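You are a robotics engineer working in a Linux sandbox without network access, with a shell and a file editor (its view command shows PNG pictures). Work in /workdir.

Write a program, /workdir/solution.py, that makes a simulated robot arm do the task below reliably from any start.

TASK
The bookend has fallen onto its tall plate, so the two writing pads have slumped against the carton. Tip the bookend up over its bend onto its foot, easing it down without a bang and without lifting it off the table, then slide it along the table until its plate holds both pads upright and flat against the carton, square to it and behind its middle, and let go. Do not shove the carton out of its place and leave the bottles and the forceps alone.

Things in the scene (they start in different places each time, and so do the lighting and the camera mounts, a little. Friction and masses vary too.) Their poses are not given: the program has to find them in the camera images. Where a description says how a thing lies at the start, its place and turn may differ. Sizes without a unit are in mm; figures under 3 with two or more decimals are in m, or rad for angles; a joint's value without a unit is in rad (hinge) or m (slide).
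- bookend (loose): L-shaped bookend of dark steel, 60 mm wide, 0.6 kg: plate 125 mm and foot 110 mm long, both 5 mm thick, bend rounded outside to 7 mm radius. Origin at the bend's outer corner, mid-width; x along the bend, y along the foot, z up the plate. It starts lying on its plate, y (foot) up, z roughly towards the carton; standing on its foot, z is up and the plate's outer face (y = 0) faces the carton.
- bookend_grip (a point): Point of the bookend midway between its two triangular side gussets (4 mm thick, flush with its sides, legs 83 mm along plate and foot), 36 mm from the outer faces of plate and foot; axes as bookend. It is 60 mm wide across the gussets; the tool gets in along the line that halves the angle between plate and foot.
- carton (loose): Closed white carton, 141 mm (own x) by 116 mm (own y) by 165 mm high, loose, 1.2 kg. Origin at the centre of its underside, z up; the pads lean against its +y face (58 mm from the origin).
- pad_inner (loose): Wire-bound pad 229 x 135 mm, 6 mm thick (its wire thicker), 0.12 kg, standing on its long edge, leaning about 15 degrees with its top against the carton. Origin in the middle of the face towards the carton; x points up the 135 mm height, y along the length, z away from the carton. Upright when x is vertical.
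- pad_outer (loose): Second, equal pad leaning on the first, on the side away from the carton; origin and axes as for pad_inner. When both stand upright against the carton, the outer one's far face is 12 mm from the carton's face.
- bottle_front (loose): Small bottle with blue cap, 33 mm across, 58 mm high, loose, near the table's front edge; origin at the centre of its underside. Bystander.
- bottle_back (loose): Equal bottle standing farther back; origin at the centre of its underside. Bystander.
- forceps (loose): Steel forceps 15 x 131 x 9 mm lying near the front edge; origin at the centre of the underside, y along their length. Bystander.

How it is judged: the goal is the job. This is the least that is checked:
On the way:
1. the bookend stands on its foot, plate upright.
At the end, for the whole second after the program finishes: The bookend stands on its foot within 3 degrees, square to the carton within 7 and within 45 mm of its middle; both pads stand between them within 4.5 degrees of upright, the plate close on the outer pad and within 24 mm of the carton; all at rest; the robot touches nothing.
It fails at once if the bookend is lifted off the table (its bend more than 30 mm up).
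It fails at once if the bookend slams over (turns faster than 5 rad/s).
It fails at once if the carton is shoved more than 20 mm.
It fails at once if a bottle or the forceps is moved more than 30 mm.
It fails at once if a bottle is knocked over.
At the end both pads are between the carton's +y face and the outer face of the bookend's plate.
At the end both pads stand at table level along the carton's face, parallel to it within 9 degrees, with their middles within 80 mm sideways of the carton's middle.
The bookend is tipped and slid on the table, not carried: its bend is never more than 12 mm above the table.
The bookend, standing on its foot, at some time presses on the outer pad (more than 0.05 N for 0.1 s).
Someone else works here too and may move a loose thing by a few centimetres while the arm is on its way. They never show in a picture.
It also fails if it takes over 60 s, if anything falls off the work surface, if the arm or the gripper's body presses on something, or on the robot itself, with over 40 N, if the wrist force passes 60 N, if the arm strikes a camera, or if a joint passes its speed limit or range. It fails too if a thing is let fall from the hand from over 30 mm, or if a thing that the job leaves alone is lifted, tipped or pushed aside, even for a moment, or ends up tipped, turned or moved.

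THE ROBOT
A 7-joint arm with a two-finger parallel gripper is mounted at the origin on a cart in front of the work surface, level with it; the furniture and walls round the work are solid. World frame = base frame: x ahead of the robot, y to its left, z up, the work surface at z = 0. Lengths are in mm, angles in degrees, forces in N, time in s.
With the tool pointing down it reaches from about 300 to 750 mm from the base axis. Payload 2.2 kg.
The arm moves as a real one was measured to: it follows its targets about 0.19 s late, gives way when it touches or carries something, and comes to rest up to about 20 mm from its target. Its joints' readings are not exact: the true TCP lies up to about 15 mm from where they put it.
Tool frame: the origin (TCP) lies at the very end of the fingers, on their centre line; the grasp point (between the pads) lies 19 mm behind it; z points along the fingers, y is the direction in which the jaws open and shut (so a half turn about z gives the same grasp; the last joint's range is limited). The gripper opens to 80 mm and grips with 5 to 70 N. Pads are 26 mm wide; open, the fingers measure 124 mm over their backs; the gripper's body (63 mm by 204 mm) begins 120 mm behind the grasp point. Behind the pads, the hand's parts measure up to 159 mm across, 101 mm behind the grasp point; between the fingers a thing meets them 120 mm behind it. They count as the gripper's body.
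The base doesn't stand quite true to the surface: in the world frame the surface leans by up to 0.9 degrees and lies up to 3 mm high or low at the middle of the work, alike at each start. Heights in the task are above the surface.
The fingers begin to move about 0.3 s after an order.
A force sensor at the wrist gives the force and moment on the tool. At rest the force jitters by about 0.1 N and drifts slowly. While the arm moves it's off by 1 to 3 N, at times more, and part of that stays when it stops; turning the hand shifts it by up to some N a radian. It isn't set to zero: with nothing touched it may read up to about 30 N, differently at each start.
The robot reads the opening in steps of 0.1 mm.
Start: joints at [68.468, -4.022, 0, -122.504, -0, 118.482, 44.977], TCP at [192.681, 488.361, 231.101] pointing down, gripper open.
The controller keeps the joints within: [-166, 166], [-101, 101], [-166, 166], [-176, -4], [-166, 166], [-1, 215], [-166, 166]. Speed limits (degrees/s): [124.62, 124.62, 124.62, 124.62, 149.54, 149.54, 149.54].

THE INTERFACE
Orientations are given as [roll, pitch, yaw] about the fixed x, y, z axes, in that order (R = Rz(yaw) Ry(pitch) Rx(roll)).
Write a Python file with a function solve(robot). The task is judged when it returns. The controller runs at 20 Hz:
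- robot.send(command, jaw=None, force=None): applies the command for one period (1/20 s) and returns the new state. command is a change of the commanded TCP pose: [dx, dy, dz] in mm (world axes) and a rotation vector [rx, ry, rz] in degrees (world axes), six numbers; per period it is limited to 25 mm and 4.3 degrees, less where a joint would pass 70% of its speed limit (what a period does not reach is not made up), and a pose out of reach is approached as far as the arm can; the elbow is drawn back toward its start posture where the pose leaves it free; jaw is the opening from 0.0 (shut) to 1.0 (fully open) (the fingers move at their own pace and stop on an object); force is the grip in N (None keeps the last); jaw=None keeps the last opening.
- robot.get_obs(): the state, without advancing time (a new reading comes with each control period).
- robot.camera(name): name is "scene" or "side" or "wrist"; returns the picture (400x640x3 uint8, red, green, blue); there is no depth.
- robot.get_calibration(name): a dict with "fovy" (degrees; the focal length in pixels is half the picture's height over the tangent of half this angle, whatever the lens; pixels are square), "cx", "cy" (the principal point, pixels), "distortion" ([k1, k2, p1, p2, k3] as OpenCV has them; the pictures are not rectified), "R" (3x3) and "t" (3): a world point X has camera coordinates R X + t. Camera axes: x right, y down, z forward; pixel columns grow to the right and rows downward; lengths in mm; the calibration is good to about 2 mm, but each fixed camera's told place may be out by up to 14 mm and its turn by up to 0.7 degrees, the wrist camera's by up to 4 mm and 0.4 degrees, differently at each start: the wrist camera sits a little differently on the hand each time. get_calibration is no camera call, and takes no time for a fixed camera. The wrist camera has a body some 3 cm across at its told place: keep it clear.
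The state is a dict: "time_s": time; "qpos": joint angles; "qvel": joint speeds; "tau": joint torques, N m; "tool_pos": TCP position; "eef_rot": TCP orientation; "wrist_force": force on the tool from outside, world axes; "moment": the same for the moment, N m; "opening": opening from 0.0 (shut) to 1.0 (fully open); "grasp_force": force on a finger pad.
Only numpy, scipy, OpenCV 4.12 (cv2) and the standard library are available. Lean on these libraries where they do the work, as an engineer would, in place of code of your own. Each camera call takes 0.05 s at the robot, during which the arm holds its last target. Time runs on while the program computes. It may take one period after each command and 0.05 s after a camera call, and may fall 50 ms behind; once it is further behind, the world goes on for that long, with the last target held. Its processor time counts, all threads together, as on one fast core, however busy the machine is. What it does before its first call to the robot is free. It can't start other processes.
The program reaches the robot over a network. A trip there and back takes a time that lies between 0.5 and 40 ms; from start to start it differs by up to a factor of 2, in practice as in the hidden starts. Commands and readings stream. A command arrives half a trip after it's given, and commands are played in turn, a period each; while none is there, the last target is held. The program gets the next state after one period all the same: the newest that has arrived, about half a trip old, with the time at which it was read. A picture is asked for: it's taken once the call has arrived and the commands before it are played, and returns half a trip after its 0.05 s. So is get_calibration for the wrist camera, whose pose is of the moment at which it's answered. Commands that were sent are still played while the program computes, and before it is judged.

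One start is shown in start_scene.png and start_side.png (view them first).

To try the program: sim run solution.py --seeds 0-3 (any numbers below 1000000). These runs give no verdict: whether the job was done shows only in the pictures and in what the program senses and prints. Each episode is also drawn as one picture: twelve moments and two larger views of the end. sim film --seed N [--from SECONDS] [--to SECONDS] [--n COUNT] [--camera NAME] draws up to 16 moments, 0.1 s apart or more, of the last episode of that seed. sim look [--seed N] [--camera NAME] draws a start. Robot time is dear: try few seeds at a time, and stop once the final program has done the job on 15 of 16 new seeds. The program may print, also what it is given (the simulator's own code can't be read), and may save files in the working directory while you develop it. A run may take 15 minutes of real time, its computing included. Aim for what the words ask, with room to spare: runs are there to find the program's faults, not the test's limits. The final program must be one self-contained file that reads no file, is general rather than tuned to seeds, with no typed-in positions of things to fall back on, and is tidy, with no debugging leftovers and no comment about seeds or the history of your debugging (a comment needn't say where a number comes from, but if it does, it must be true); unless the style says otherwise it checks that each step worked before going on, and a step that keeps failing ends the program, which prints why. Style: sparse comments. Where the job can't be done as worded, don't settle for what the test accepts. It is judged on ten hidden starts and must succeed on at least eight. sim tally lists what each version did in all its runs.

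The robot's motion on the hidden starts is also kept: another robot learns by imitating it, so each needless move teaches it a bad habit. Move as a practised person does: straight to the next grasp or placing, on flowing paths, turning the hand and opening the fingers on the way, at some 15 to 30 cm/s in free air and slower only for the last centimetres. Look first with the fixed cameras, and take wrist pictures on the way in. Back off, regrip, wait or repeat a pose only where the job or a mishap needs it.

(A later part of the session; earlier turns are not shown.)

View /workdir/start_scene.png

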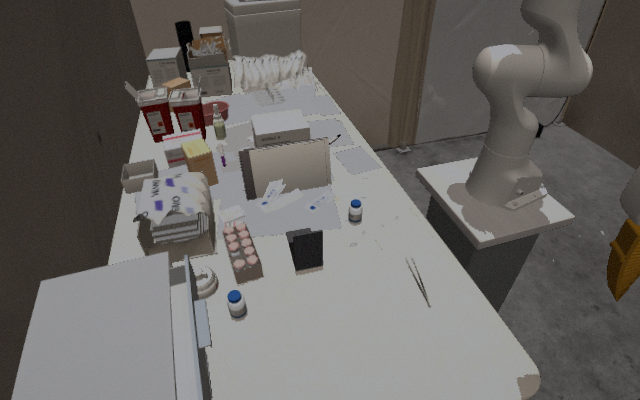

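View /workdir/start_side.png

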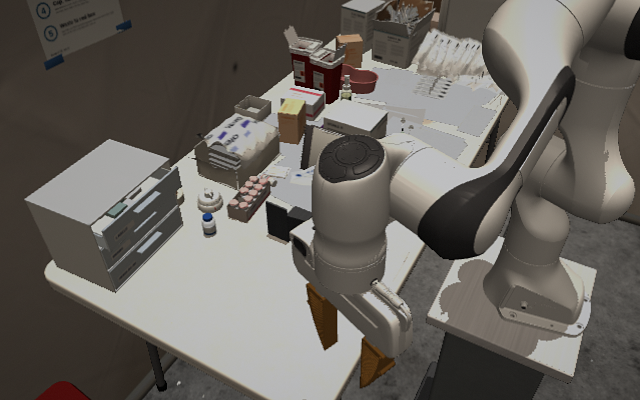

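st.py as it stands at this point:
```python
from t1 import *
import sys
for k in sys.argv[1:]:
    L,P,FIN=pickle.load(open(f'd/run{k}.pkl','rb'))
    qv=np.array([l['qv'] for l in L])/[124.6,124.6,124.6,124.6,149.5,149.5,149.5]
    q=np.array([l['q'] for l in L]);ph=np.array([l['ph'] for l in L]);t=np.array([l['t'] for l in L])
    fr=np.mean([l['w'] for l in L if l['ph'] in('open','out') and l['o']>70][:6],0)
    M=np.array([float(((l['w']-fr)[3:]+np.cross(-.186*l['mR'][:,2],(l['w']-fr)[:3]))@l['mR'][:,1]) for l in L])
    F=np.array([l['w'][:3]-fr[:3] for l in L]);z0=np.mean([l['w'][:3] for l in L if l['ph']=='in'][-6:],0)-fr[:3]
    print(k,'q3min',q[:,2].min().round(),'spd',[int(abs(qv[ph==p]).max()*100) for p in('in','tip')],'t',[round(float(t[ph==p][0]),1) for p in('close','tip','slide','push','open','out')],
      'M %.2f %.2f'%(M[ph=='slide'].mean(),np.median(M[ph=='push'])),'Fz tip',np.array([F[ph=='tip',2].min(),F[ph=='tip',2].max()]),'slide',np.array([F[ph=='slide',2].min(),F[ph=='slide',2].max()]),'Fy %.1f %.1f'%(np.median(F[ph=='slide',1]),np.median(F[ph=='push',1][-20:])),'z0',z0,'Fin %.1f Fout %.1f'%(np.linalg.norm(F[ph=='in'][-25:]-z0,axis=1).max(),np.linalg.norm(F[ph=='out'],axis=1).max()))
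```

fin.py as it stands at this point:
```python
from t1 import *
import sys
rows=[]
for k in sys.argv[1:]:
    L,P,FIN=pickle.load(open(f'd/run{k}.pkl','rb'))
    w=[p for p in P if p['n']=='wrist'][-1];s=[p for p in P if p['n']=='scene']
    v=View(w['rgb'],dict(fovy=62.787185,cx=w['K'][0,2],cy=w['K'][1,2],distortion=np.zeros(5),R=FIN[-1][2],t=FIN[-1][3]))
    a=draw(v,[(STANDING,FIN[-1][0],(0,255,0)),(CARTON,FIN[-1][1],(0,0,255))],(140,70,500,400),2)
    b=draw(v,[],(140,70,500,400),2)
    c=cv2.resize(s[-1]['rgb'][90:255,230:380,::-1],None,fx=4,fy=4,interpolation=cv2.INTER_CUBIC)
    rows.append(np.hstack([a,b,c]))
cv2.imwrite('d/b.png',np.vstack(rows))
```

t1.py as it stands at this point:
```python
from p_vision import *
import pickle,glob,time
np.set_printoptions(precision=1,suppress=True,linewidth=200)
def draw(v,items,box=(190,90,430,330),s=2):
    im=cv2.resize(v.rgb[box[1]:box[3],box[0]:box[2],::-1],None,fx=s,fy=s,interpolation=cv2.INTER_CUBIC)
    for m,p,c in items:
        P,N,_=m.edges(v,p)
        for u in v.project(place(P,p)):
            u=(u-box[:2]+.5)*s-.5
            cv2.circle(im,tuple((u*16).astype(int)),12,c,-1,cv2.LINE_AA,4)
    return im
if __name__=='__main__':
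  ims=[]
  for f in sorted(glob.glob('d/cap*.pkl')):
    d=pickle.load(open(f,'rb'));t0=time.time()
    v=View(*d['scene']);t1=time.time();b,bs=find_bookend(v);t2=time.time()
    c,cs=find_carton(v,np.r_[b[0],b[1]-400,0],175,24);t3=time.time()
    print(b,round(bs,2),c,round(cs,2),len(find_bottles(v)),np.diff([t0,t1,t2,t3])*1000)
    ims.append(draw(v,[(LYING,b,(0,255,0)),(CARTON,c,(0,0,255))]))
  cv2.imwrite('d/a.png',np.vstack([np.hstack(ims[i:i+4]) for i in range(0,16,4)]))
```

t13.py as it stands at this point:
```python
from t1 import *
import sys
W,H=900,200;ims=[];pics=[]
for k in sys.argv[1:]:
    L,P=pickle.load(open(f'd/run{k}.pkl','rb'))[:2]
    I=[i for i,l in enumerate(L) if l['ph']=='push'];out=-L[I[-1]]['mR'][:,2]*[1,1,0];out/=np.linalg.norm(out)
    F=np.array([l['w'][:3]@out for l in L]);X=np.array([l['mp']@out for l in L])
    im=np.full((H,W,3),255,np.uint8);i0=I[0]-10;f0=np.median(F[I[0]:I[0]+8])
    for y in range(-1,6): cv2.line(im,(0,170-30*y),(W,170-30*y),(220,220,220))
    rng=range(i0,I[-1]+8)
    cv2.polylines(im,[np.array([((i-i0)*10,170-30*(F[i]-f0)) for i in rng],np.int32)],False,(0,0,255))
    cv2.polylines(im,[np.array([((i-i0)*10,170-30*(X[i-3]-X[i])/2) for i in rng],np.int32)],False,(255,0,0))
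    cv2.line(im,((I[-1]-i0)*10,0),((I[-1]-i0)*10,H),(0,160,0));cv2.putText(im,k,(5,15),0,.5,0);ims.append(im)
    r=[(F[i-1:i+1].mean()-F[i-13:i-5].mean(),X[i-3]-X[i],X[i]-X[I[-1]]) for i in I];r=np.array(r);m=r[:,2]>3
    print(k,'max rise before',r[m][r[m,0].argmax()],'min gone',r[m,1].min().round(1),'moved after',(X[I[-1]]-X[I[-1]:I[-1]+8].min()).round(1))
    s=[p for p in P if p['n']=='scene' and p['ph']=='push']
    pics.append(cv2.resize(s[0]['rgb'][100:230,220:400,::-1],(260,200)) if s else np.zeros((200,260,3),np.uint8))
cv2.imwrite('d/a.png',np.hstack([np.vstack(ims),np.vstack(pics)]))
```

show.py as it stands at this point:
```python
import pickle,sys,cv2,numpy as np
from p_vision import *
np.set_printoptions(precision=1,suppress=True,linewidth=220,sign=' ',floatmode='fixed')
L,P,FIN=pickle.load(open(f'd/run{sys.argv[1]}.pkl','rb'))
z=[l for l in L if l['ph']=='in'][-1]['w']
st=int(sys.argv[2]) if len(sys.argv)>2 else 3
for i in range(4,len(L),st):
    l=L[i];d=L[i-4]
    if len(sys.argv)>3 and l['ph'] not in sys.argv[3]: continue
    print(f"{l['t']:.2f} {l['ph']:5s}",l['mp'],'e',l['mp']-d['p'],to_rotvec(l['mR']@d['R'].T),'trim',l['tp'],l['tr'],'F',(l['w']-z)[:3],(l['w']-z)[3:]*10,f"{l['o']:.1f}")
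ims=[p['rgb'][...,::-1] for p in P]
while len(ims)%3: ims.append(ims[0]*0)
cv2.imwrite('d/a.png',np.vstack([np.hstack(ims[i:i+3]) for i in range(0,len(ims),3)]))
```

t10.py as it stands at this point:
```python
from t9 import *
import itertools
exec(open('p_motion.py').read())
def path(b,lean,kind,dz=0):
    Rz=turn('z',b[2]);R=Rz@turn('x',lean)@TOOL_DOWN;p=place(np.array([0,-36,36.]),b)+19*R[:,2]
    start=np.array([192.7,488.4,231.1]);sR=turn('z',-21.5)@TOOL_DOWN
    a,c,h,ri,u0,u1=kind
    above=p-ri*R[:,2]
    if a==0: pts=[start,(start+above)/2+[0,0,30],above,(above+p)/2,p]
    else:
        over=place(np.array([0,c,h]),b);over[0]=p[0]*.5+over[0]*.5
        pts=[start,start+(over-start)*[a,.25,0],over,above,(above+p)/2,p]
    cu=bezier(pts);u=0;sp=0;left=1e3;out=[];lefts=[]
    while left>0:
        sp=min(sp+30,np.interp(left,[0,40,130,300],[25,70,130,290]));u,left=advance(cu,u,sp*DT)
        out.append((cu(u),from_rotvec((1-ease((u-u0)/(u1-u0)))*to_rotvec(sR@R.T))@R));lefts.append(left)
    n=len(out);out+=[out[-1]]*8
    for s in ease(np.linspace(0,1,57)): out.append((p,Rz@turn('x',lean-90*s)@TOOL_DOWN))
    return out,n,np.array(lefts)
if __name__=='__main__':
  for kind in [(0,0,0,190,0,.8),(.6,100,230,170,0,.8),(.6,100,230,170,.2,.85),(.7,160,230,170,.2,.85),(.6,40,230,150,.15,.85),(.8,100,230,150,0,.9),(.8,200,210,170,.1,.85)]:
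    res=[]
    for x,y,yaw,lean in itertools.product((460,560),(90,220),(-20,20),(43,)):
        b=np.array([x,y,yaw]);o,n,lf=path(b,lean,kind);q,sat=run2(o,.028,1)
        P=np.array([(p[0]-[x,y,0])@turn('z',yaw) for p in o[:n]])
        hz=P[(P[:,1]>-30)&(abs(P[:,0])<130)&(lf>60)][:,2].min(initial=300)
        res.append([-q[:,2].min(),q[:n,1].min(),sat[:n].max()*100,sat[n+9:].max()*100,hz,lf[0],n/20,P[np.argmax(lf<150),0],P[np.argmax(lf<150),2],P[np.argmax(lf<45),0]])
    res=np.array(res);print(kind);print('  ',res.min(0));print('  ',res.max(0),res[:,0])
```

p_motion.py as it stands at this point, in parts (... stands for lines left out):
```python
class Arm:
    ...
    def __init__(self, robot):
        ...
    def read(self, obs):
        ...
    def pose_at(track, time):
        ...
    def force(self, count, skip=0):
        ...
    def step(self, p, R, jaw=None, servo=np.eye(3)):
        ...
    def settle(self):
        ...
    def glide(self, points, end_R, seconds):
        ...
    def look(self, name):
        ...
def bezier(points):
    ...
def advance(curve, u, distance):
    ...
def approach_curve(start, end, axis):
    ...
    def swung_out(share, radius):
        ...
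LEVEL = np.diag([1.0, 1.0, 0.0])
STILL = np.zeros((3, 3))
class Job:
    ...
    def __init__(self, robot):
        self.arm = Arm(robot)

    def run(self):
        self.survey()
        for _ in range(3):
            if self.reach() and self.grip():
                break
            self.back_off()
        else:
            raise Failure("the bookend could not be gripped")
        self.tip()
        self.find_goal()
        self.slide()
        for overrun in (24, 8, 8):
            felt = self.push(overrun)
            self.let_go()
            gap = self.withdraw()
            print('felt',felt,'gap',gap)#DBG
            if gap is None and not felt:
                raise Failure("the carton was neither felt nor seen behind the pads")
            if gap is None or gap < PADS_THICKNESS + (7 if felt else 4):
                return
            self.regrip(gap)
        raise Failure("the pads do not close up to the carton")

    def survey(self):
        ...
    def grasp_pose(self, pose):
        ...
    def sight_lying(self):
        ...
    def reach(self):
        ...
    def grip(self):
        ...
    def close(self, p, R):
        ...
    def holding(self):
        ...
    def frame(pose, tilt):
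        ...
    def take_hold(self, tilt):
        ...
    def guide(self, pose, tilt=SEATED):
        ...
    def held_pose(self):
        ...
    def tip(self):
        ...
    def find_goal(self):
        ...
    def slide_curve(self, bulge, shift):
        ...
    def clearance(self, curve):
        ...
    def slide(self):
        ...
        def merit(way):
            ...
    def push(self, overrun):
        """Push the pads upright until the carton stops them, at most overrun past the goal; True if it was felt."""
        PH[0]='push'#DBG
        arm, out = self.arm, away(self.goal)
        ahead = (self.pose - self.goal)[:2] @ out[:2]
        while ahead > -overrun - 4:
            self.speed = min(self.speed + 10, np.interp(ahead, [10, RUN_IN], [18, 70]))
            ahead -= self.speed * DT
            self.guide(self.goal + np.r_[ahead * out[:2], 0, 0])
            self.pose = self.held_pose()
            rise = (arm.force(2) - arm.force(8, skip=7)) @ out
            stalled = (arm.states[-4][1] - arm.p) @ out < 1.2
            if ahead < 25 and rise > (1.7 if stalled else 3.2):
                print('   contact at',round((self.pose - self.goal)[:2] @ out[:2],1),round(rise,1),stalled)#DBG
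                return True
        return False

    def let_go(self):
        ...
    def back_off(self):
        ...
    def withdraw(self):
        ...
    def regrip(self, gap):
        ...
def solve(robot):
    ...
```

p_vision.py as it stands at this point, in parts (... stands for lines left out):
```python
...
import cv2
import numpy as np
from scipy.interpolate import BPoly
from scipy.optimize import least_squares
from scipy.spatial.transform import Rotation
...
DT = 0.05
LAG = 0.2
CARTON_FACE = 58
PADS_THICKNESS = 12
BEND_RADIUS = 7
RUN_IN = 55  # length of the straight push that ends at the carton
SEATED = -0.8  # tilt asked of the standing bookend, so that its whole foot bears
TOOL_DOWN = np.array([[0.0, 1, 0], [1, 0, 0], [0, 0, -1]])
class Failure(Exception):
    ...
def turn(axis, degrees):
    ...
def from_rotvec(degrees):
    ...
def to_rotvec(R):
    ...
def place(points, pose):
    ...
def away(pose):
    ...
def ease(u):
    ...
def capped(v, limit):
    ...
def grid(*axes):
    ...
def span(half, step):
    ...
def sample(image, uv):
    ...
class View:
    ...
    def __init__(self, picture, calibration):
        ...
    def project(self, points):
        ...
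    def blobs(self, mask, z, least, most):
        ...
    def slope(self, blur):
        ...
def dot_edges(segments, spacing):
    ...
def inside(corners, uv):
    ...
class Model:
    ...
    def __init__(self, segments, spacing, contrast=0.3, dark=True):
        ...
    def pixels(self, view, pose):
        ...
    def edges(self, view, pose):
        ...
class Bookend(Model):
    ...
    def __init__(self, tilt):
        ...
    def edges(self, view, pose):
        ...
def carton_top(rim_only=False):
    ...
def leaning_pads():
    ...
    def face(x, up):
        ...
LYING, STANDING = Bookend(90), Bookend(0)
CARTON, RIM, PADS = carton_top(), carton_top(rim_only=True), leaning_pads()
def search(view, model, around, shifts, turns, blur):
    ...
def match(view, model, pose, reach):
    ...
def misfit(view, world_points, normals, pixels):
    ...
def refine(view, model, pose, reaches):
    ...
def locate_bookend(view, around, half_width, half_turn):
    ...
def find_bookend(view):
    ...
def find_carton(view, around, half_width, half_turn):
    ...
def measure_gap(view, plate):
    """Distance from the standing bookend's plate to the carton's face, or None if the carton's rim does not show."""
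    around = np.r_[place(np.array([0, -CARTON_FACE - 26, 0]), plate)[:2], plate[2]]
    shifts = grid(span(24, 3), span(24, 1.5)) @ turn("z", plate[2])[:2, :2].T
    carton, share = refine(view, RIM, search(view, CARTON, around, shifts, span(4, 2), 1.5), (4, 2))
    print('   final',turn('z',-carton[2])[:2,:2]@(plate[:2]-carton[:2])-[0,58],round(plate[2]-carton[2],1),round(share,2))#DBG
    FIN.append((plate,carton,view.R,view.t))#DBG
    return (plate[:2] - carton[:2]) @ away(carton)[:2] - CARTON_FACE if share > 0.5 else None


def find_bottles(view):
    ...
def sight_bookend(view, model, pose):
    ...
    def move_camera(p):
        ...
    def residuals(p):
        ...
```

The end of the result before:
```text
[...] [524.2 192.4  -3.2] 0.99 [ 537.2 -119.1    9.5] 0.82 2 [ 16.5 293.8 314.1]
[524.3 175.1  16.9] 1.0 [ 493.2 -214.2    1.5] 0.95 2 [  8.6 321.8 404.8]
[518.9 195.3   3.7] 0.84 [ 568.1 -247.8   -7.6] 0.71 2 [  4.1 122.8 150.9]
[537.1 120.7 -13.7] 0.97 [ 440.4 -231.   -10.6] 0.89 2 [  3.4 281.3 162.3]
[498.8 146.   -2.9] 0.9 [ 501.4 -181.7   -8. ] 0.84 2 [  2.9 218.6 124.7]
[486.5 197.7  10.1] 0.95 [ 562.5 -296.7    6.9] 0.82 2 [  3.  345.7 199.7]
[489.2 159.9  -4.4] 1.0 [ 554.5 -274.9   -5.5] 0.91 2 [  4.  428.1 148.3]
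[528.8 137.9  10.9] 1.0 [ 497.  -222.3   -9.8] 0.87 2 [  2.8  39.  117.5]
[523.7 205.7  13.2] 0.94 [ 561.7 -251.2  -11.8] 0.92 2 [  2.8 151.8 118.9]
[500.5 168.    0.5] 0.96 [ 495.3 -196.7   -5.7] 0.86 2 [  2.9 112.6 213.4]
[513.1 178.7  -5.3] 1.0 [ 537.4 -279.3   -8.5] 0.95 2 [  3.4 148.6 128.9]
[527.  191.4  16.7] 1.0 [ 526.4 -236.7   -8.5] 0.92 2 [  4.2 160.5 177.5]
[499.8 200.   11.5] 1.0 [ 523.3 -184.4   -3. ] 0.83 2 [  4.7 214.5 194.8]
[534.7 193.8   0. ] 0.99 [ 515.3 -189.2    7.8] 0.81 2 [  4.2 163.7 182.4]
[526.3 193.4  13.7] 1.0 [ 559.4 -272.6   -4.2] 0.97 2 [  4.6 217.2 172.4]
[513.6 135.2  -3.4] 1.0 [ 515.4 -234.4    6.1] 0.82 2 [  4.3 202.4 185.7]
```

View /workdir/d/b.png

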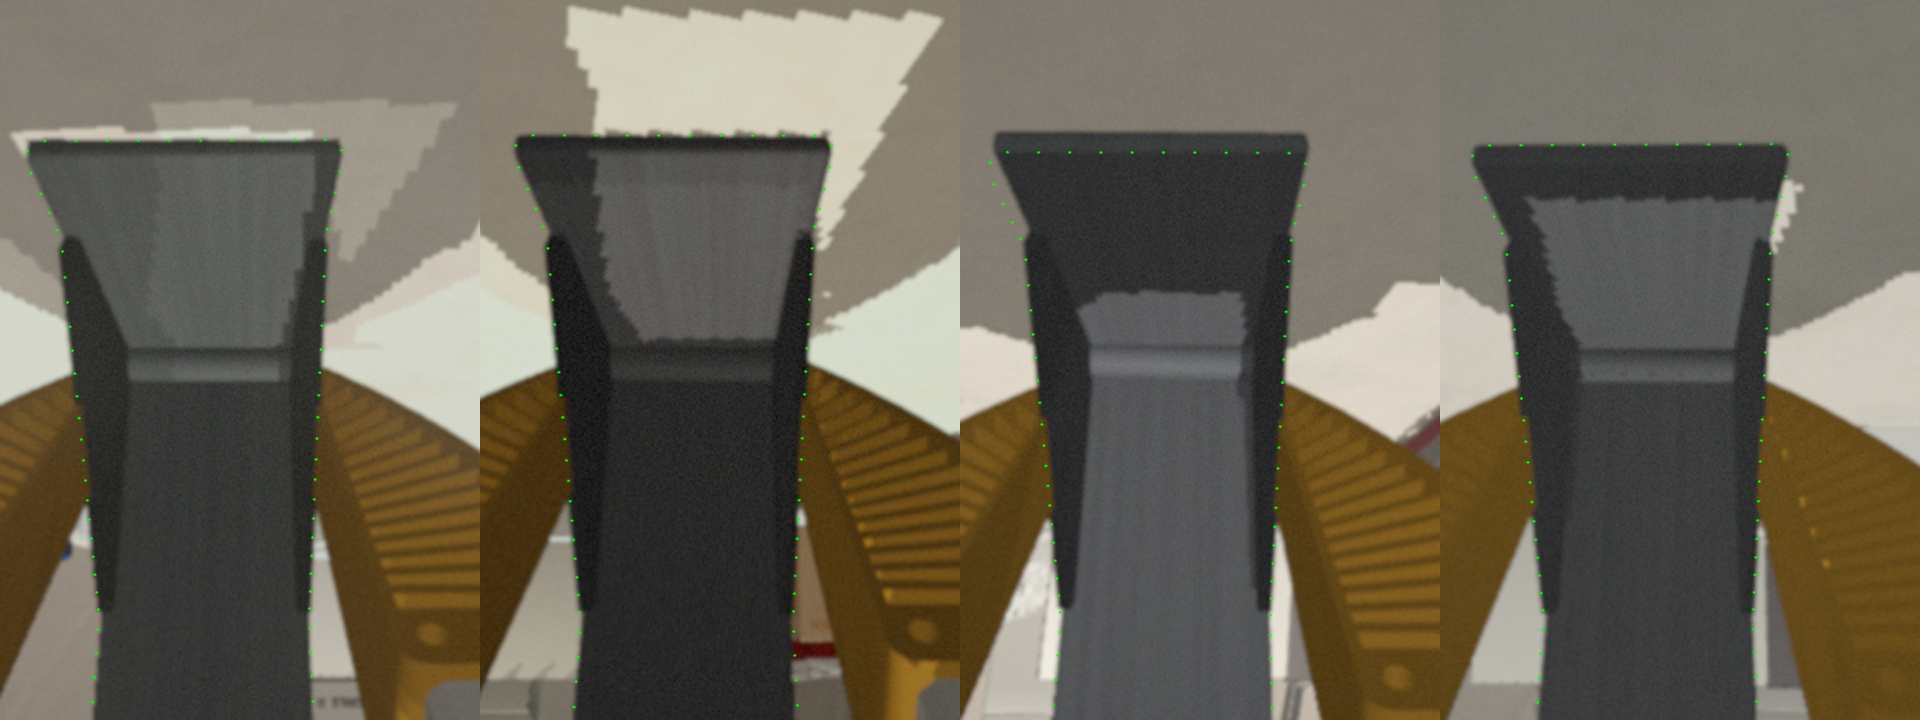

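```bash
cd /workdir; python3 - <<'E'
s=open('p_motion.py').read()
s=s.replace('''            if gap is None or gap < PADS_THICKNESS + (7 if felt else 4):''','''            # A brightly lit top of the plate makes the gap read several mm too wide, so touch counts for more.
            if gap is None or gap < PADS_THICKNESS + (11 if felt else 4):''')
s=s.replace('''        while ahead > -overrun - 4:
''','''        felt, drag = False, self.drag
        while not felt and ahead > -overrun - 4:
''').replace('''            rise = (arm.force(2) - arm.force(8, skip=7)) @ out
''','''            drag = max(arm.force(8, skip=7) @ out, self.drag)
            rise = arm.force(2) @ out - drag
''').replace('''            if ahead < 25 and rise > (1.7 if stalled else 3.2):
                print('   contact at',round((self.pose - self.goal)[:2] @ out[:2],1),round(rise,1),stalled)#DBG
                return True
        return False
''','''            felt = ahead < 25 and rise > (1.7 if stalled else 3.2)
        print('   contact at',round((self.pose - self.goal)[:2] @ out[:2],1),round(rise,1),stalled)#DBG
        self.drag = drag + 0.5
        return felt
''').replace('''        self.arm = Arm(robot)
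''','''        self.arm = Arm(robot)
        self.drag = -np.inf  # force that sliding took in the last push, lest a push from rest mistake it for the carton
''')
open('p_motion.py','w').write(s)
E
cat > p_inj.py <<'E'
_g=Job.grip;_p=Job.push;N=[0,0]
def grip(self):
    r=_g(self);N[0]+=1
    return r and N[0]>1
def push(self,o):
    N[1]+=1
    return _p(self,-22 if N[1]==1 else o)
Job.grip=grip;Job.push=push
E
cat p_vision.py p_motion.py p_dev.py > dev.py; cat dev.py p_inj.py > inj.py; sim run inj.py --seeds 3 | tee o1.txt;  sim run dev.py --seeds 1,6,7,8 | tee o.txt; K=$(grep -oP 'key \K\d+' o.txt); python3 st.py $K; python3 fin.py $K
```

View /workdir/d/b.png

```text
seed 3: ran (24.98 s, 0.53 s of it while the program computed)
  peaks (forces smoothed over 0.04 s; joint_speed as a share of its limit): {'wrist_N': 5.94, 'joint_speed': 0.62}; upsets: ['bookend was moved 25 mm at 1.8 s']
  printed:
    key 47124
       carton [ 493.3 -214.2    1.6] 0.96 pads [ 493.1 -217.6    0.8] 0.94
    bookend [524.3 175.1  16.9] lean 38.0 [array([384. ,   3.1]), array([641.1, 254.2])]
       sight [514.2 182.   19.4   3.5  -0.6  -1.3] 0.98
       sight [511.6 180.9  19.5   1.7  -1.1  -0.8] 0.92
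       sight [510.2 181.4  19.8   1.   -1.3  -0.7] 0.94
       scene bookend [511.7 196.   17.8] 0.9767441860465116
       sight [511.2 180.3  19.1  -1.1  -1.9  -0.8] 0.99
       sight [511.1 180.2  19.2  -1.   -1.9  -0.8] 0.99
       sight [511.4 180.6  19.2  -0.3  -1.8  -0.8] 0.99
       scene bookend [512.8 196.2  16.8] 0.8809523809523809
       carton [ 493.2 -214.2    1.5] 0.96 pads [ 492.  -218.2    0.2] 0.94
       sight [517.3 177.4  19.7  12.5  -0.1  -1.2] 0.62
       held [516.2 176.3  18.3   9.8]
       goal [ 490.1 -159.8    1.5   -0.3] offset [ -1.4 -15.6]
       bulge 0.0 0.0 28.8
       contact at 25.7 1.2 False
       released [ 489.1 -134.1    1.7    9.6]
       sight [ 489.6 -143.     1.     6.6   -0.    -0.2] 0.84
       final [-7.2 28.4] -1.1 1.0
    felt False gap 28.352093884037785
       contact at 4.3 1.8 True
       released [ 489.6 -146.2    1.3   10.2]
       sight [ 493.3 -157.5    0.8    4.7   -1.5   -0.2] 0.82
       final [-4.7 21.5] -1.0 1.0
    felt True gap 21.4560891810155
seed 3 drawn, picture: /workdir/pics/film_27_3.png
1 run
seed 1: ran (15.87 s, 0.38 s of it while the program computed)
  peaks (forces smoothed over 0.04 s; joint_speed as a share of its limit): {'wrist_N': 6.84, 'joint_speed': 0.53}
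  printed:
    key 50476
       carton [ 537.3 -119.     9.3] 0.67 pads [ 534.3 -122.9    9.7] 0.98
    bookend [524.2 192.4  -3.1] lean 34.9707220384414 [array([425.2,  31.9]), array([669.6, 212.4])]
       sight [518.6 177.8  -0.8   3.1  -0.3  -1. ] 0.99
       sight [515.1 177.   -0.6   1.   -1.1  -0.8] 0.99
       sight [513.  177.4  -0.3   0.9  -0.9  -0.6] 0.95
       scene bookend [523.  191.2  -1.3] 0.8262867647058824
       carton [ 537.2 -119.     9.5] 0.64 pads [ 534.6 -122.9    9.8] 0.98
       sight [517.4 173.9  -0.6  10.1  -0.5  -0.1] 0.66
       held [520.9 172.8  -0.9  10.3]
       goal [515.7 -63.8   9.5   0.9] offset [-10.  -13.8]
       bulge 0.0 10.0 20.5
       contact at -7.0 2.0 True
       released [527.  -68.9   9.6   9.5]
       sight [525.6 -72.5   9.9   7.3   0.   -0.2] 1.0
       final [ 3.7 14.8] -0.5 1.0
    felt True gap 14.839082951212703
seed 6: ran (15.53 s, 0.55 s of it while the program computed)
  peaks (forces smoothed over 0.04 s; joint_speed as a share of its limit): {'wrist_N': 6.48, 'joint_speed': 0.61}
  printed:
    key 49525
       carton [ 523.3 -184.4   -3.1] 0.89 pads [ 525.6 -185.6   -4.2] 0.8
    bookend [499.8 200.   11.4] lean 38.0 [array([363.9, -12.8]), array([718.3, 201.4])]
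       sight [502.6 191.2  12.8   5.   -0.5  -0.7] 0.99
       sight [498.  190.8  12.9   1.9  -1.2  -0.7] 0.94
       sight [496.  191.3  13.1   0.9  -1.3  -0.6] 0.94
       scene bookend [499.3 199.7  12.3] 1.0
       carton [ 523.4 -184.4   -3. ] 0.89 pads [ 528.2 -183.6   -2.5] 0.84
       sight [502.4 188.4  13.4  11.7  -0.6  -0.6] 0.67
       held [501.3 187.   12.5  10.1]
       goal [ 523.9 -122.9   -3.     0.9] offset [-3.2 -8.4]
       bulge 0.0 0.0 90.3
       contact at 8.8 2.1 True
       released [ 524.3 -114.1   -2.8   10.9]
       sight [ 526.2 -117.3   -2.5    8.2   -0.    -0.2] 0.92
       final [-0.9 14.1] 0.7 1.0
    felt True gap 14.137303162023144
seed 7: ran (15.66 s, 0.31 s of it while the program computed)
  peaks (forces smoothed over 0.04 s; joint_speed as a share of its limit): {'wrist_N': 6.51, 'joint_speed': 0.56}
  printed:
    key 48430
       carton [ 495.3 -196.7   -5.8] 0.91 pads [ 495.3 -201.5   -7.3] 0.9
    bookend [500.7 168.1   0.3] lean 38.0 [array([360.3,  45.6]), array([671.5, 187.5])]
       sight [517.1 150.5   2.9   6.8  -0.1  -1.6] 0.97
       sight [512.1 148.9   3.4   0.6  -1.4  -1. ] 0.98
       sight [509.7 149.6   3.7   0.9  -1.3  -0.8] 0.94
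       scene bookend [499.6 167.5   1.5] 0.9428571428571428
       carton [ 495.2 -196.9   -5.8] 0.9 pads [ 495.  -201.4   -7.6] 0.92
       sight [513.4 146.3   3.3   7.2  -1.3  -0.1] 0.64
       held [515.1 144.6   3.    9.4]
       goal [ 512.4 -145.2   -5.8    0.9] offset [ 10.1 -18. ]
       bulge 0.0 0.0 72.9
       contact at 0.1 1.9 True
       released [ 512.7 -145.1   -5.7    9.9]
       sight [ 512.4 -150.5   -5.4    3.3   -0.9   -0.1] 0.8
       final [10.6 21.8] 1.0 0.91
    felt True gap 21.812883301481364
seed 8: ran (15.54 s, 0.37 s of it while the program computed)
  peaks (forces smoothed over 0.04 s; joint_speed as a share of its limit): {'wrist_N': 5.62, 'joint_speed': 0.55}; upsets: ['bookend was moved 16 mm at 2.5 s']
  printed:
    key 51212
       carton [ 515.3 -234.4    6.1] 0.93 pads [ 518.2 -234.2    3.6] 0.76
    bookend [513.6 135.2  -3.4] lean 38.0 [array([377.7,   5.8]), array([665.4, 175.1])]
       sight [510.9 128.5  -2.3   3.   -0.3  -1.2] 0.98
       sight [516.  140.7  -2.1  -2.5  -1.4  -0.9] 0.99
       sight [513.7 142.8  -1.9  -0.2  -1.3  -0.5] 0.95
       scene bookend [522.7 147.5  -3.5] 0.745920745920746
       carton [ 515.3 -234.4    6. ] 0.93 pads [ 517.9 -234.4    3.5] 0.69
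       sight [517.6 139.4  -2.4   9.9  -0.4   0. ] 0.64
       held [519.8 138.   -2.5   9.9]
       goal [ 498.9 -169.5    6.    -0.2] offset [-9.  -4.8]
       bulge 0.0 0.0 38.6
       contact at 7.3 1.8 True
       released [ 498.4 -162.2    6.1    9.6]
       sight [ 498.4 -166.     6.2    6.6   -0.2   -0.4] 0.77
       final [-11.9  14.9] -0.1 0.93
    felt True gap 14.910980959677175
seed 1 drawn, picture: /workdir/pics/film_31_1.png
seed 6 drawn, picture: /workdir/pics/film_31_6.png
seed 7 drawn, picture: /workdir/pics/film_31_7.png
seed 8 drawn, picture: /workdir/pics/film_31_8.png
4 run
50476 q3min -25.0 spd [52, 53] t [4.7, 5.2, 8.4, 9.9, 12.3, 13.0] M 0.32 0.01 Fz tip [-1.8  5.3] slide [-1.1  5.5] Fy 1.0 2.1 z0 [ 0.  -1.3 -0.4] Fin 1.8 Fout 2.5
49525 q3min -24.0 spd [61, 52] t [4.9, 5.3, 8.6, 10.5, 12.0, 12.7] M 0.12 -0.12 Fz tip [0.8 6.4] slide [1.1 5.3] Fy 1.8 2.7 z0 [-0.1  0.6  1.2] Fin 1.5 Fout 2.5
48430 q3min -29.0 spd [56, 53] t [4.7, 5.2, 8.4, 10.2, 12.1, 12.8] M 0.13 -0.04 Fz tip [-0.1  6.2] slide [1.2 5.6] Fy 1.6 2.1 z0 [-0.2 -0.6  0.4] Fin 1.6 Fout 2.5
51212 q3min -30.0 spd [53, 54] t [4.8, 5.3, 8.6, 10.4, 12.0, 12.7] M 0.35 0.06 Fz tip [-0.6  4.9] slide [-1.8  4.7] Fy 1.4 2.1 z0 [-0.  -0.5 -1.5] Fin 1.9 Fout 2.3
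```

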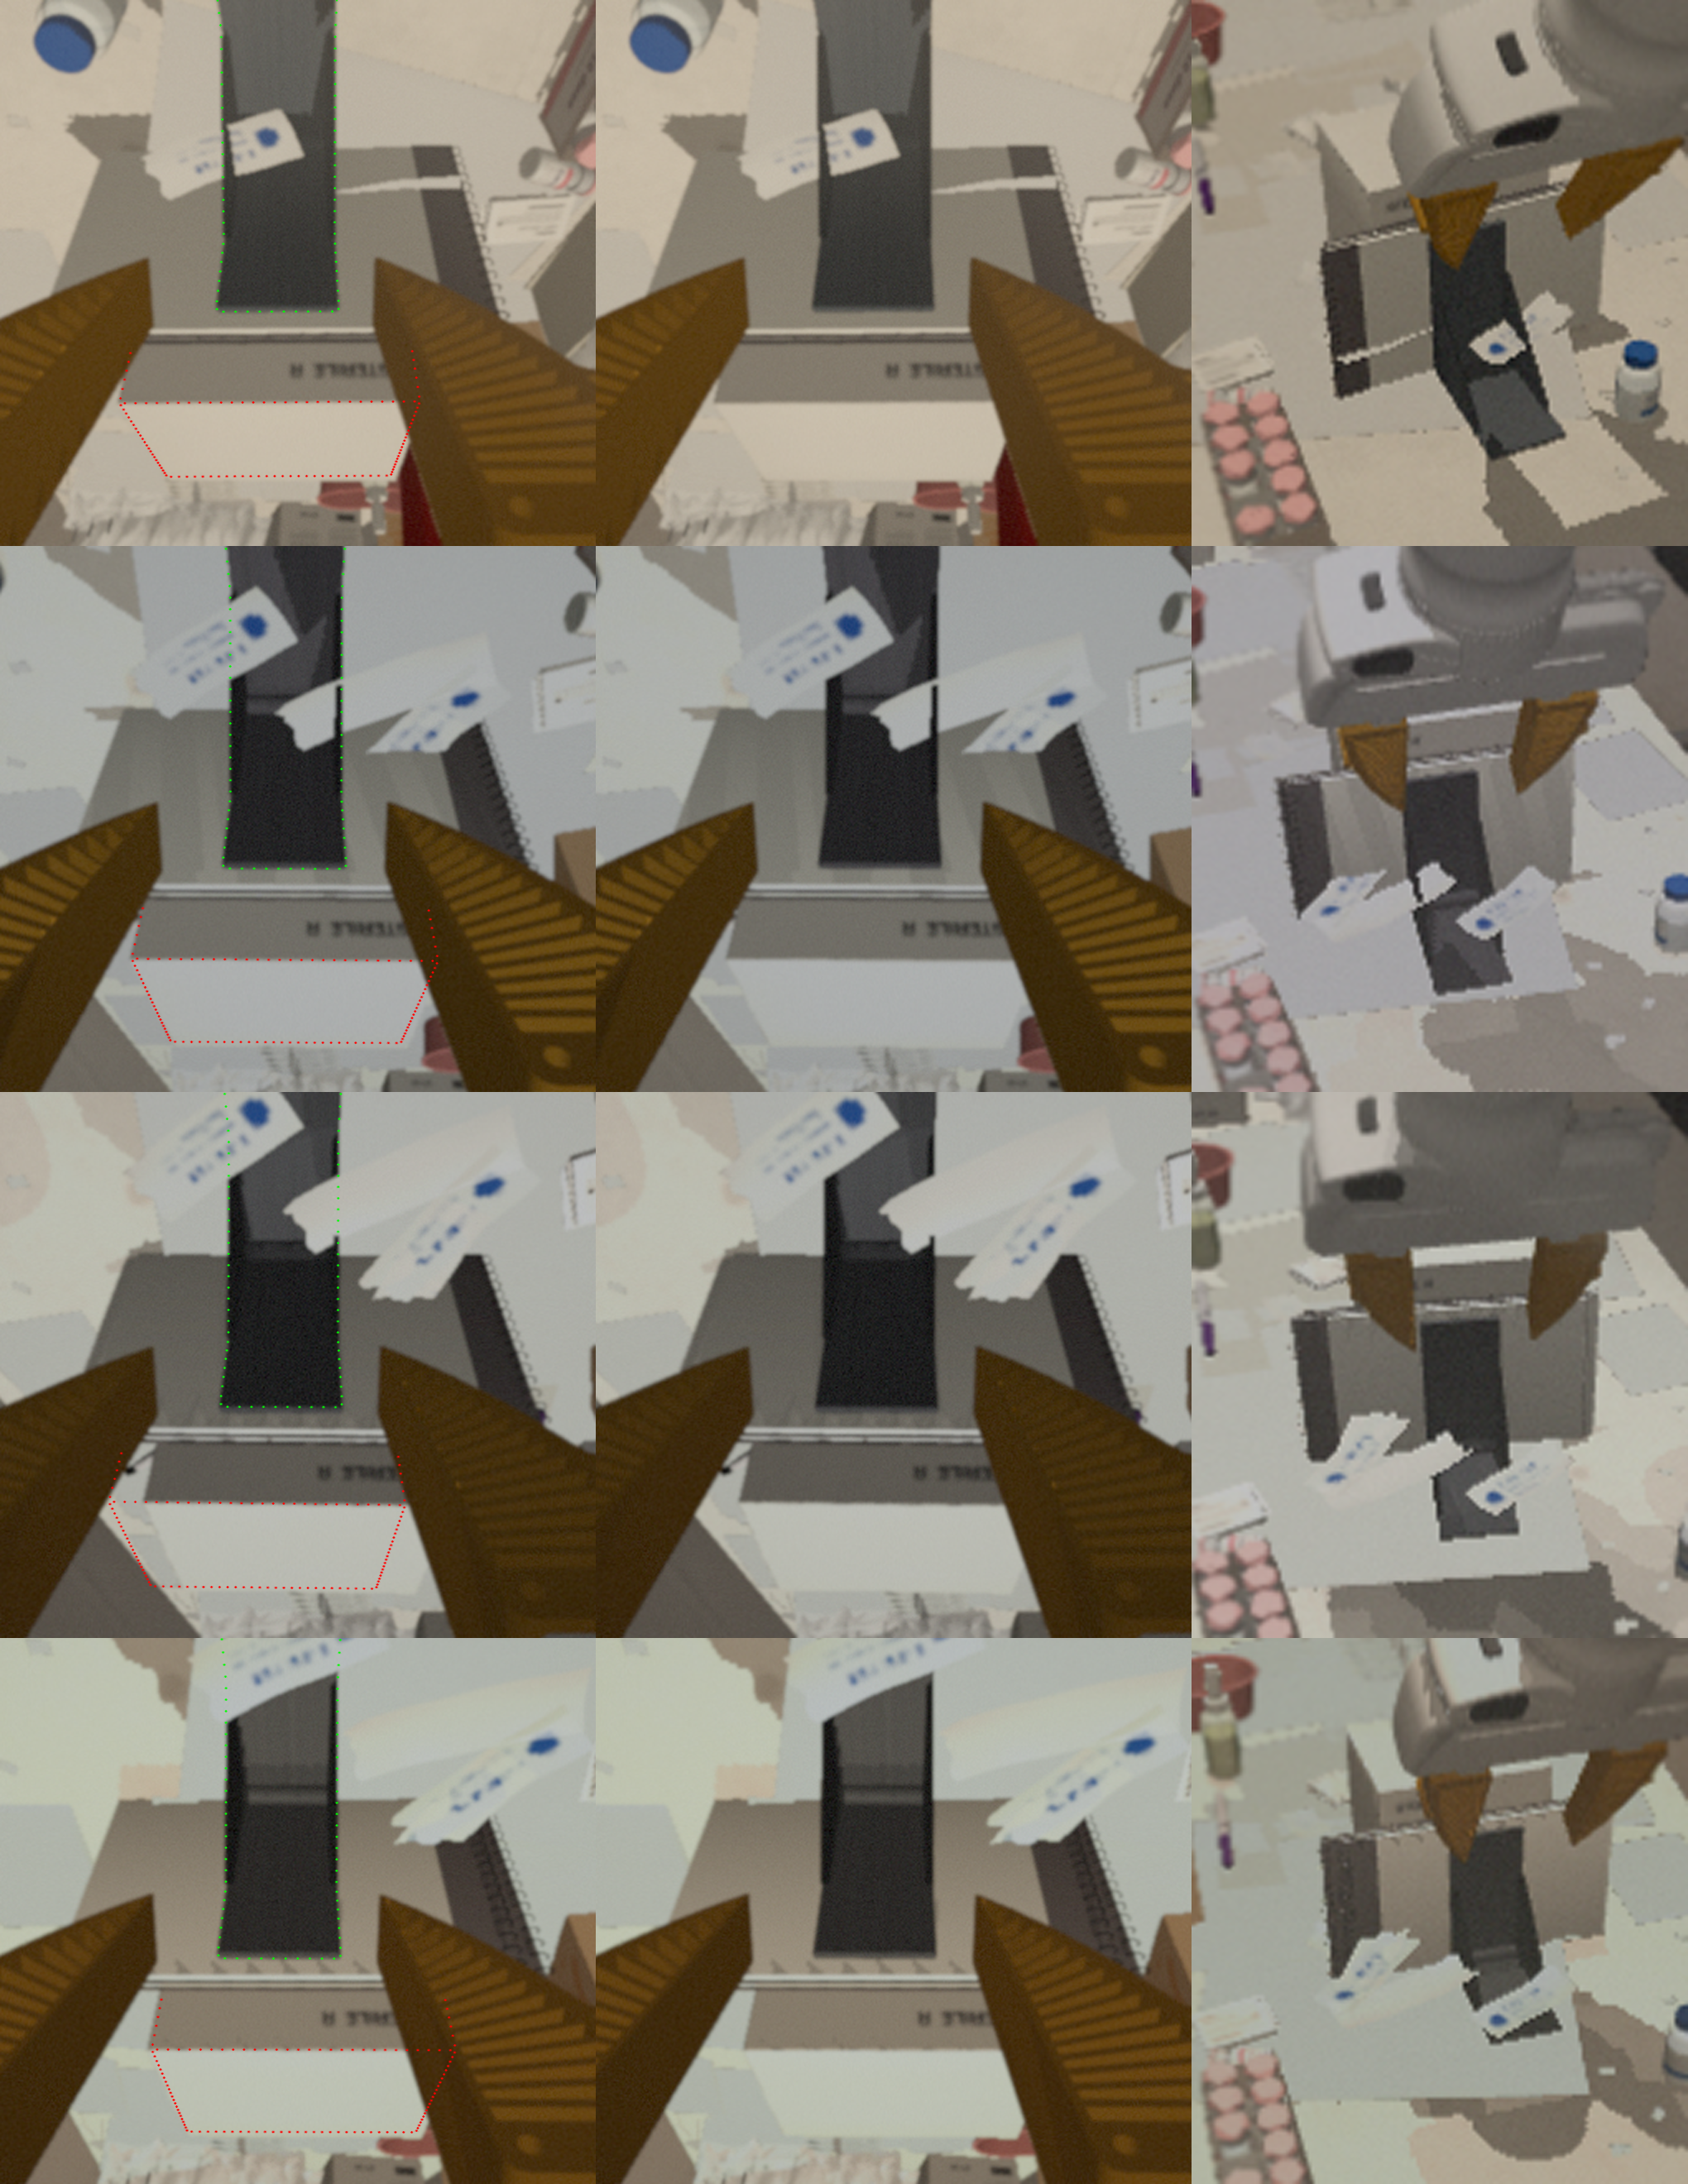

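```bash
cd /workdir; python3 - <<'E'
s=open('p_vision.py').read()
s=s.replace('''    around = np.r_[place(np.array([0, -CARTON_FACE - 26''','''    # The plate's lit top merges with the pad behind it, so go by where its dark inner face ends.
    ys = np.arange(25, -10, -0.5)
    lines = view.project(place(grid(span(20, 2), ys, [125]), plate)).reshape(len(ys), -1, 2)
    profile = np.median(sample(view.grey, lines), 1) + 10
    lit = profile > 1.25 * np.median(profile[:16])
    if not lit.any():
        return None
    plate = np.r_[place(np.array([0, ys[lit.argmax()] - 5, 0]), plate)[:2], plate[2]]
    around = np.r_[place(np.array([0, -CARTON_FACE - 26''')
open('p_vision.py','w').write(s)
E
cat > t15.py <<'E'
from t1 import *
import p_vision,sys,glob
p_vision.FIN=[]
for f in sorted(glob.glob('d/run*.pkl')):
    L,P,FIN=pickle.load(open(f,'rb'));W=[p for p in P if p['n']=='wrist' and p['ph']=='out']
    for p,F in zip(W,FIN):
        v=View(p['rgb'],dict(fovy=62.787185,cx=p['K'][0,2],cy=p['K'][1,2],distortion=np.zeros(5),R=F[2],t=F[3]))
        print(f,end='');measure_gap(v,F[0])
E
python3 t15.py; python3 t13.py 47124 48430 | head -3; python3 show.py 47124 1 push | tail -32 | cut -c1-150
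```

```text
d/run45383.pkl   final [-7.1 14.3] 0.9 1.0
d/run47124.pkl   final [-7.2 28.4] -1.1 1.0
d/run47124.pkl   final [-4.7 17.5] -1.0 1.0
d/run47139.pkl   final [-5.5 11.5] 2.0 0.85
d/run48430.pkl   final [-7.5 17.7] 1.1 1.0
d/run48902.pkl   final [11.2  8.8] 0.6 0.97
d/run49525.pkl   final [-0.8 14.6] 0.6 1.0
d/run50476.pkl   final [ 3.8 14.4] -0.7 1.0
d/run50839.pkl   final [-3.7 15. ] 0.5 1.0
d/run51212.pkl   final [-11.8  15.3] -0.1 0.93
47124 max rise before [ 1.5  0.4 11.3] min gone -0.0 moved after 0.1
48430 max rise before [ 1.3  5.2 24.1] min gone 2.6 moved after 0.0
14.78 push  [486.6 -82.3  33.1] e [-1.7  1.2  9.7] [ 0.1  0.0 -0.2] trim [-4.8 -6.3  8.5] [ 0.1 -0.1  0.6] F [ 0.1  2.2  2.4] [ 25.8   1.7   1.6] 57.5
14.82 push  [486.7 -85.6  33.1] e [-1.7  1.4  9.7] [ 0.1  0.0 -0.1] trim [-4.6 -6.5  8.6] [ 0.1 -0.1  0.6] F [-0.3  2.1  2.3] [ 25.8   2.0   1.6] 57.5
14.88 push  [486.9 -88.8  33.2] e [-1.6  1.5  9.7] [ 0.1  0.0 -0.0] trim [-4.4 -6.6  8.6] [ 0.1 -0.1  0.6] F [-0.2  1.9  2.2] [ 25.7   1.9   1.5] 57.5
14.93 push  [487.0 -92.1  33.2] e [-1.5  1.4  9.7] [ 0.1  0.1  0.0] trim [-4.2 -6.8  8.6] [ 0.1 -0.1  0.6] F [-0.5  1.8  2.0] [ 25.7   1.9   1.6] 57.5
14.97 push  [487.2 -95.2  33.2] e [-1.4  1.2  9.7] [ 0.1  0.1  0.0] trim [-4.0 -7.0  8.6] [ 0.1 -0.1  0.6] F [-0.4  2.3  2.1] [ 25.7   2.0   1.5] 57.5
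15.03 push  [487.4 -98.1  33.2] e [-1.3  1.0  9.8] [ 0.1  0.1  0.0] trim [-3.8 -7.1  8.6] [ 0.1 -0.1  0.6] F [-0.7  2.1  2.2] [ 25.7   2.2   1.3] 57.5
15.07 push  [ 487.7 -100.6   33.2] e [-1.1  1.1  9.8] [ 0.1  0.0  0.1] trim [-3.7 -7.2  8.6] [ 0.0 -0.1  0.6] F [-0.5  2.2  2.6] [ 26.5   2.3   1.3] 5
15.12 push  [ 487.9 -102.7   33.3] e [-0.9  1.4  9.8] [ 0.2  0.0  0.1] trim [-3.6 -7.4  8.7] [ 0.0 -0.1  0.6] F [ 0.2  2.9  2.6] [ 26.6   2.3   1.5] 5
15.18 push  [ 488.1 -104.8   33.3] e [-0.7  1.7  9.8] [ 0.2  0.0  0.1] trim [-3.5 -7.5  8.7] [ 0.0 -0.2  0.6] F [ 0.2  3.1  3.0] [ 26.6   2.3   1.4] 5
15.22 push  [ 488.3 -106.8   33.3] e [-0.6  1.9  9.8] [ 0.2  0.0  0.2] trim [-3.4 -7.7  8.8] [-0.0 -0.2  0.6] F [-0.6  2.9  2.4] [ 26.7   2.1   1.5] 5
15.28 push  [ 488.5 -108.8   33.3] e [-0.5  1.9  9.8] [ 0.2  0.0  0.2] trim [-3.3 -8.0  8.9] [-0.0 -0.2  0.5] F [-0.7  2.8  2.2] [ 26.8   2.2   1.5] 5
15.32 push  [ 488.6 -110.8   33.3] e [-0.4  1.8  9.9] [ 0.2  0.0  0.2] trim [-3.2 -8.2  8.9] [-0.0 -0.2  0.5] F [-0.3  3.0  2.3] [ 26.7   2.1   1.6] 5
15.38 push  [ 488.7 -112.8   33.4] e [-0.4  1.7  9.9] [ 0.2  0.1  0.2] trim [-3.2 -8.4  8.9] [-0.1 -0.2  0.5] F [ 0.4  3.3  2.3] [ 26.8   2.1   1.5] 5
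20.43 push  [ 491.7 -111.9   32.3] e [ 2.9  0.9 -1.1] [-0.0 -0.2  0.1] trim [ 6.3 -7.0  3.7] [-2.5 -0.9  0.1] F [-0.8  0.9 -0.2] [28.7  4.6 -0.3] 57.3
20.48 push  [ 491.7 -111.9   32.3] e [ 2.9  0.9 -1.1] [-0.0 -0.2  0.1] trim [ 6.3 -6.9  3.5] [-2.5 -0.9  0.1] F [-0.6  0.9 -0.2] [28.8  4.7 -0.2] 57.3
20.52 push  [ 491.7 -111.9   32.3] e [ 2.9  0.8 -1.1] [-0.0 -0.2  0.1] trim [ 6.3 -6.9  3.2] [-2.5 -0.9  0.1] F [-0.7  1.5  0.0] [29.3  4.8 -0.4] 57.3
20.57 push  [ 491.7 -112.0   32.3] e [ 2.9  0.8 -1.1] [-0.1 -0.2  0.1] trim [ 6.3 -6.9  3.0] [-2.5 -0.9  0.1] F [-0.8  1.6  0.0] [30.1  5.0 -0.5] 57.3
20.62 push  [ 491.7 -112.0   32.3] e [-0.0  0.4  0.1] [-0.1 -0.0  0.0] trim [ 6.3 -6.9  2.8] [-2.5 -0.9  0.1] F [-0.7  2.2 -0.3] [31.0  4.7 -0.1] 57.3
20.68 push  [ 491.6 -112.1   32.3] e [-0.1  1.3  0.1] [-0.1  0.0  0.0] trim [ 6.3 -7.0  2.5] [-2.5 -0.9  0.0] F [-0.3  2.3 -0.2] [ 32.2   3.8   1.2] 5
20.73 push  [ 491.6 -112.4   32.3] e [-0.1  2.2  0.1] [-0.1  0.0  0.0] trim [ 6.3 -7.1  2.2] [-2.5 -0.9  0.0] F [-0.2  2.4 -0.6] [ 33.0   3.0   2.1] 5
20.77 push  [ 491.5 -112.8   32.3] e [-0.2  2.9  0.1] [-0.1  0.0 -0.0] trim [ 6.3 -7.4  2.0] [-2.5 -0.9  0.0] F [-0.0  2.1 -0.8] [ 33.1   2.8   2.1] 5
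20.82 push  [ 491.4 -113.6   32.4] e [-0.4  3.2  0.1] [-0.2  0.0 -0.1] trim [ 6.3 -7.7  1.7] [-2.5 -0.9  0.0] F [ 0.2  2.2 -1.3] [ 34.4   2.6   2.1] 5
20.88 push  [ 491.2 -114.7   32.4] e [-0.6  3.0  0.1] [-0.3  0.0 -0.2] trim [ 6.4 -8.1  1.3] [-2.5 -0.9  0.1] F [ 0.4  2.6 -0.8] [ 34.9   2.4   2.1] 5
20.93 push  [ 491.1 -116.1   32.4] e [-0.7  2.6  0.1] [-0.3  0.0 -0.2] trim [ 6.4 -8.5  1.0] [-2.4 -0.9  0.1] F [ 1.1  2.1 -0.5] [ 34.6   2.6   1.7] 5
20.98 push  [ 491.1 -117.5   32.4] e [-0.8  2.1  0.2] [-0.4  0.0 -0.3] trim [ 6.5 -8.8  0.6] [-2.4 -0.9  0.1] F [ 0.2  2.6 -0.8] [ 34.3   2.8   1.3] 5
21.02 push  [ 491.2 -118.9   32.4] e [-0.7  1.5  0.2] [-0.5  0.0 -0.3] trim [ 6.6 -9.0  0.3] [-2.4 -0.9  0.1] F [-0.3  2.5 -0.8] [ 34.1   3.0   1.2] 5
21.07 push  [ 491.4 -120.3   32.4] e [-0.6  1.0  0.2] [-0.5  0.0 -0.3] trim [ 6.7 -9.2  0.0] [-2.3 -0.9  0.2] F [-0.3  2.2 -0.4] [ 33.7   3.9   0.9] 5
21.12 push  [ 491.5 -121.6   32.5] e [-0.4  0.6  0.2] [-0.6  0.0 -0.3] trim [ 6.8 -9.3 -0.3] [-2.3 -0.9  0.2] F [ 0.0  2.3 -0.1] [ 33.4   4.7   0.8] 5
21.18 push  [ 491.7 -122.7   32.5] e [-0.2  0.5  0.2] [-0.6 -0.0 -0.3] trim [ 6.8 -9.4 -0.5] [-2.2 -0.9  0.2] F [ 0.1  2.1 -0.2] [ 33.5   5.4   0.7] 5
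21.23 push  [ 492.0 -123.4   32.5] e [-0.1  0.6  0.2] [-0.6 -0.0 -0.3] trim [ 6.8 -9.5 -0.8] [-2.1 -0.9  0.3] F [-0.6  2.9  0.7] [33.0  6.3 -0.0] 57.3
21.27 push  [ 492.1 -123.6   32.5] e [ 0.1  1.3  0.2] [-0.6 -0.0 -0.3] trim [ 6.9 -9.6 -1.0] [-2.1 -0.9  0.3] F [-1.7  4.2  2.3] [31.8  9.0 -2.6] 57.3
21.32 push  [ 492.2 -123.6   32.5] e [ 0.1  2.2  0.2] [-0.6 -0.0 -0.3] trim [ 6.8 -9.7 -1.0] [-2.0 -0.9  0.3] F [-1.8  4.2  1.9] [32.8  9.1 -2.5] 57.3
```

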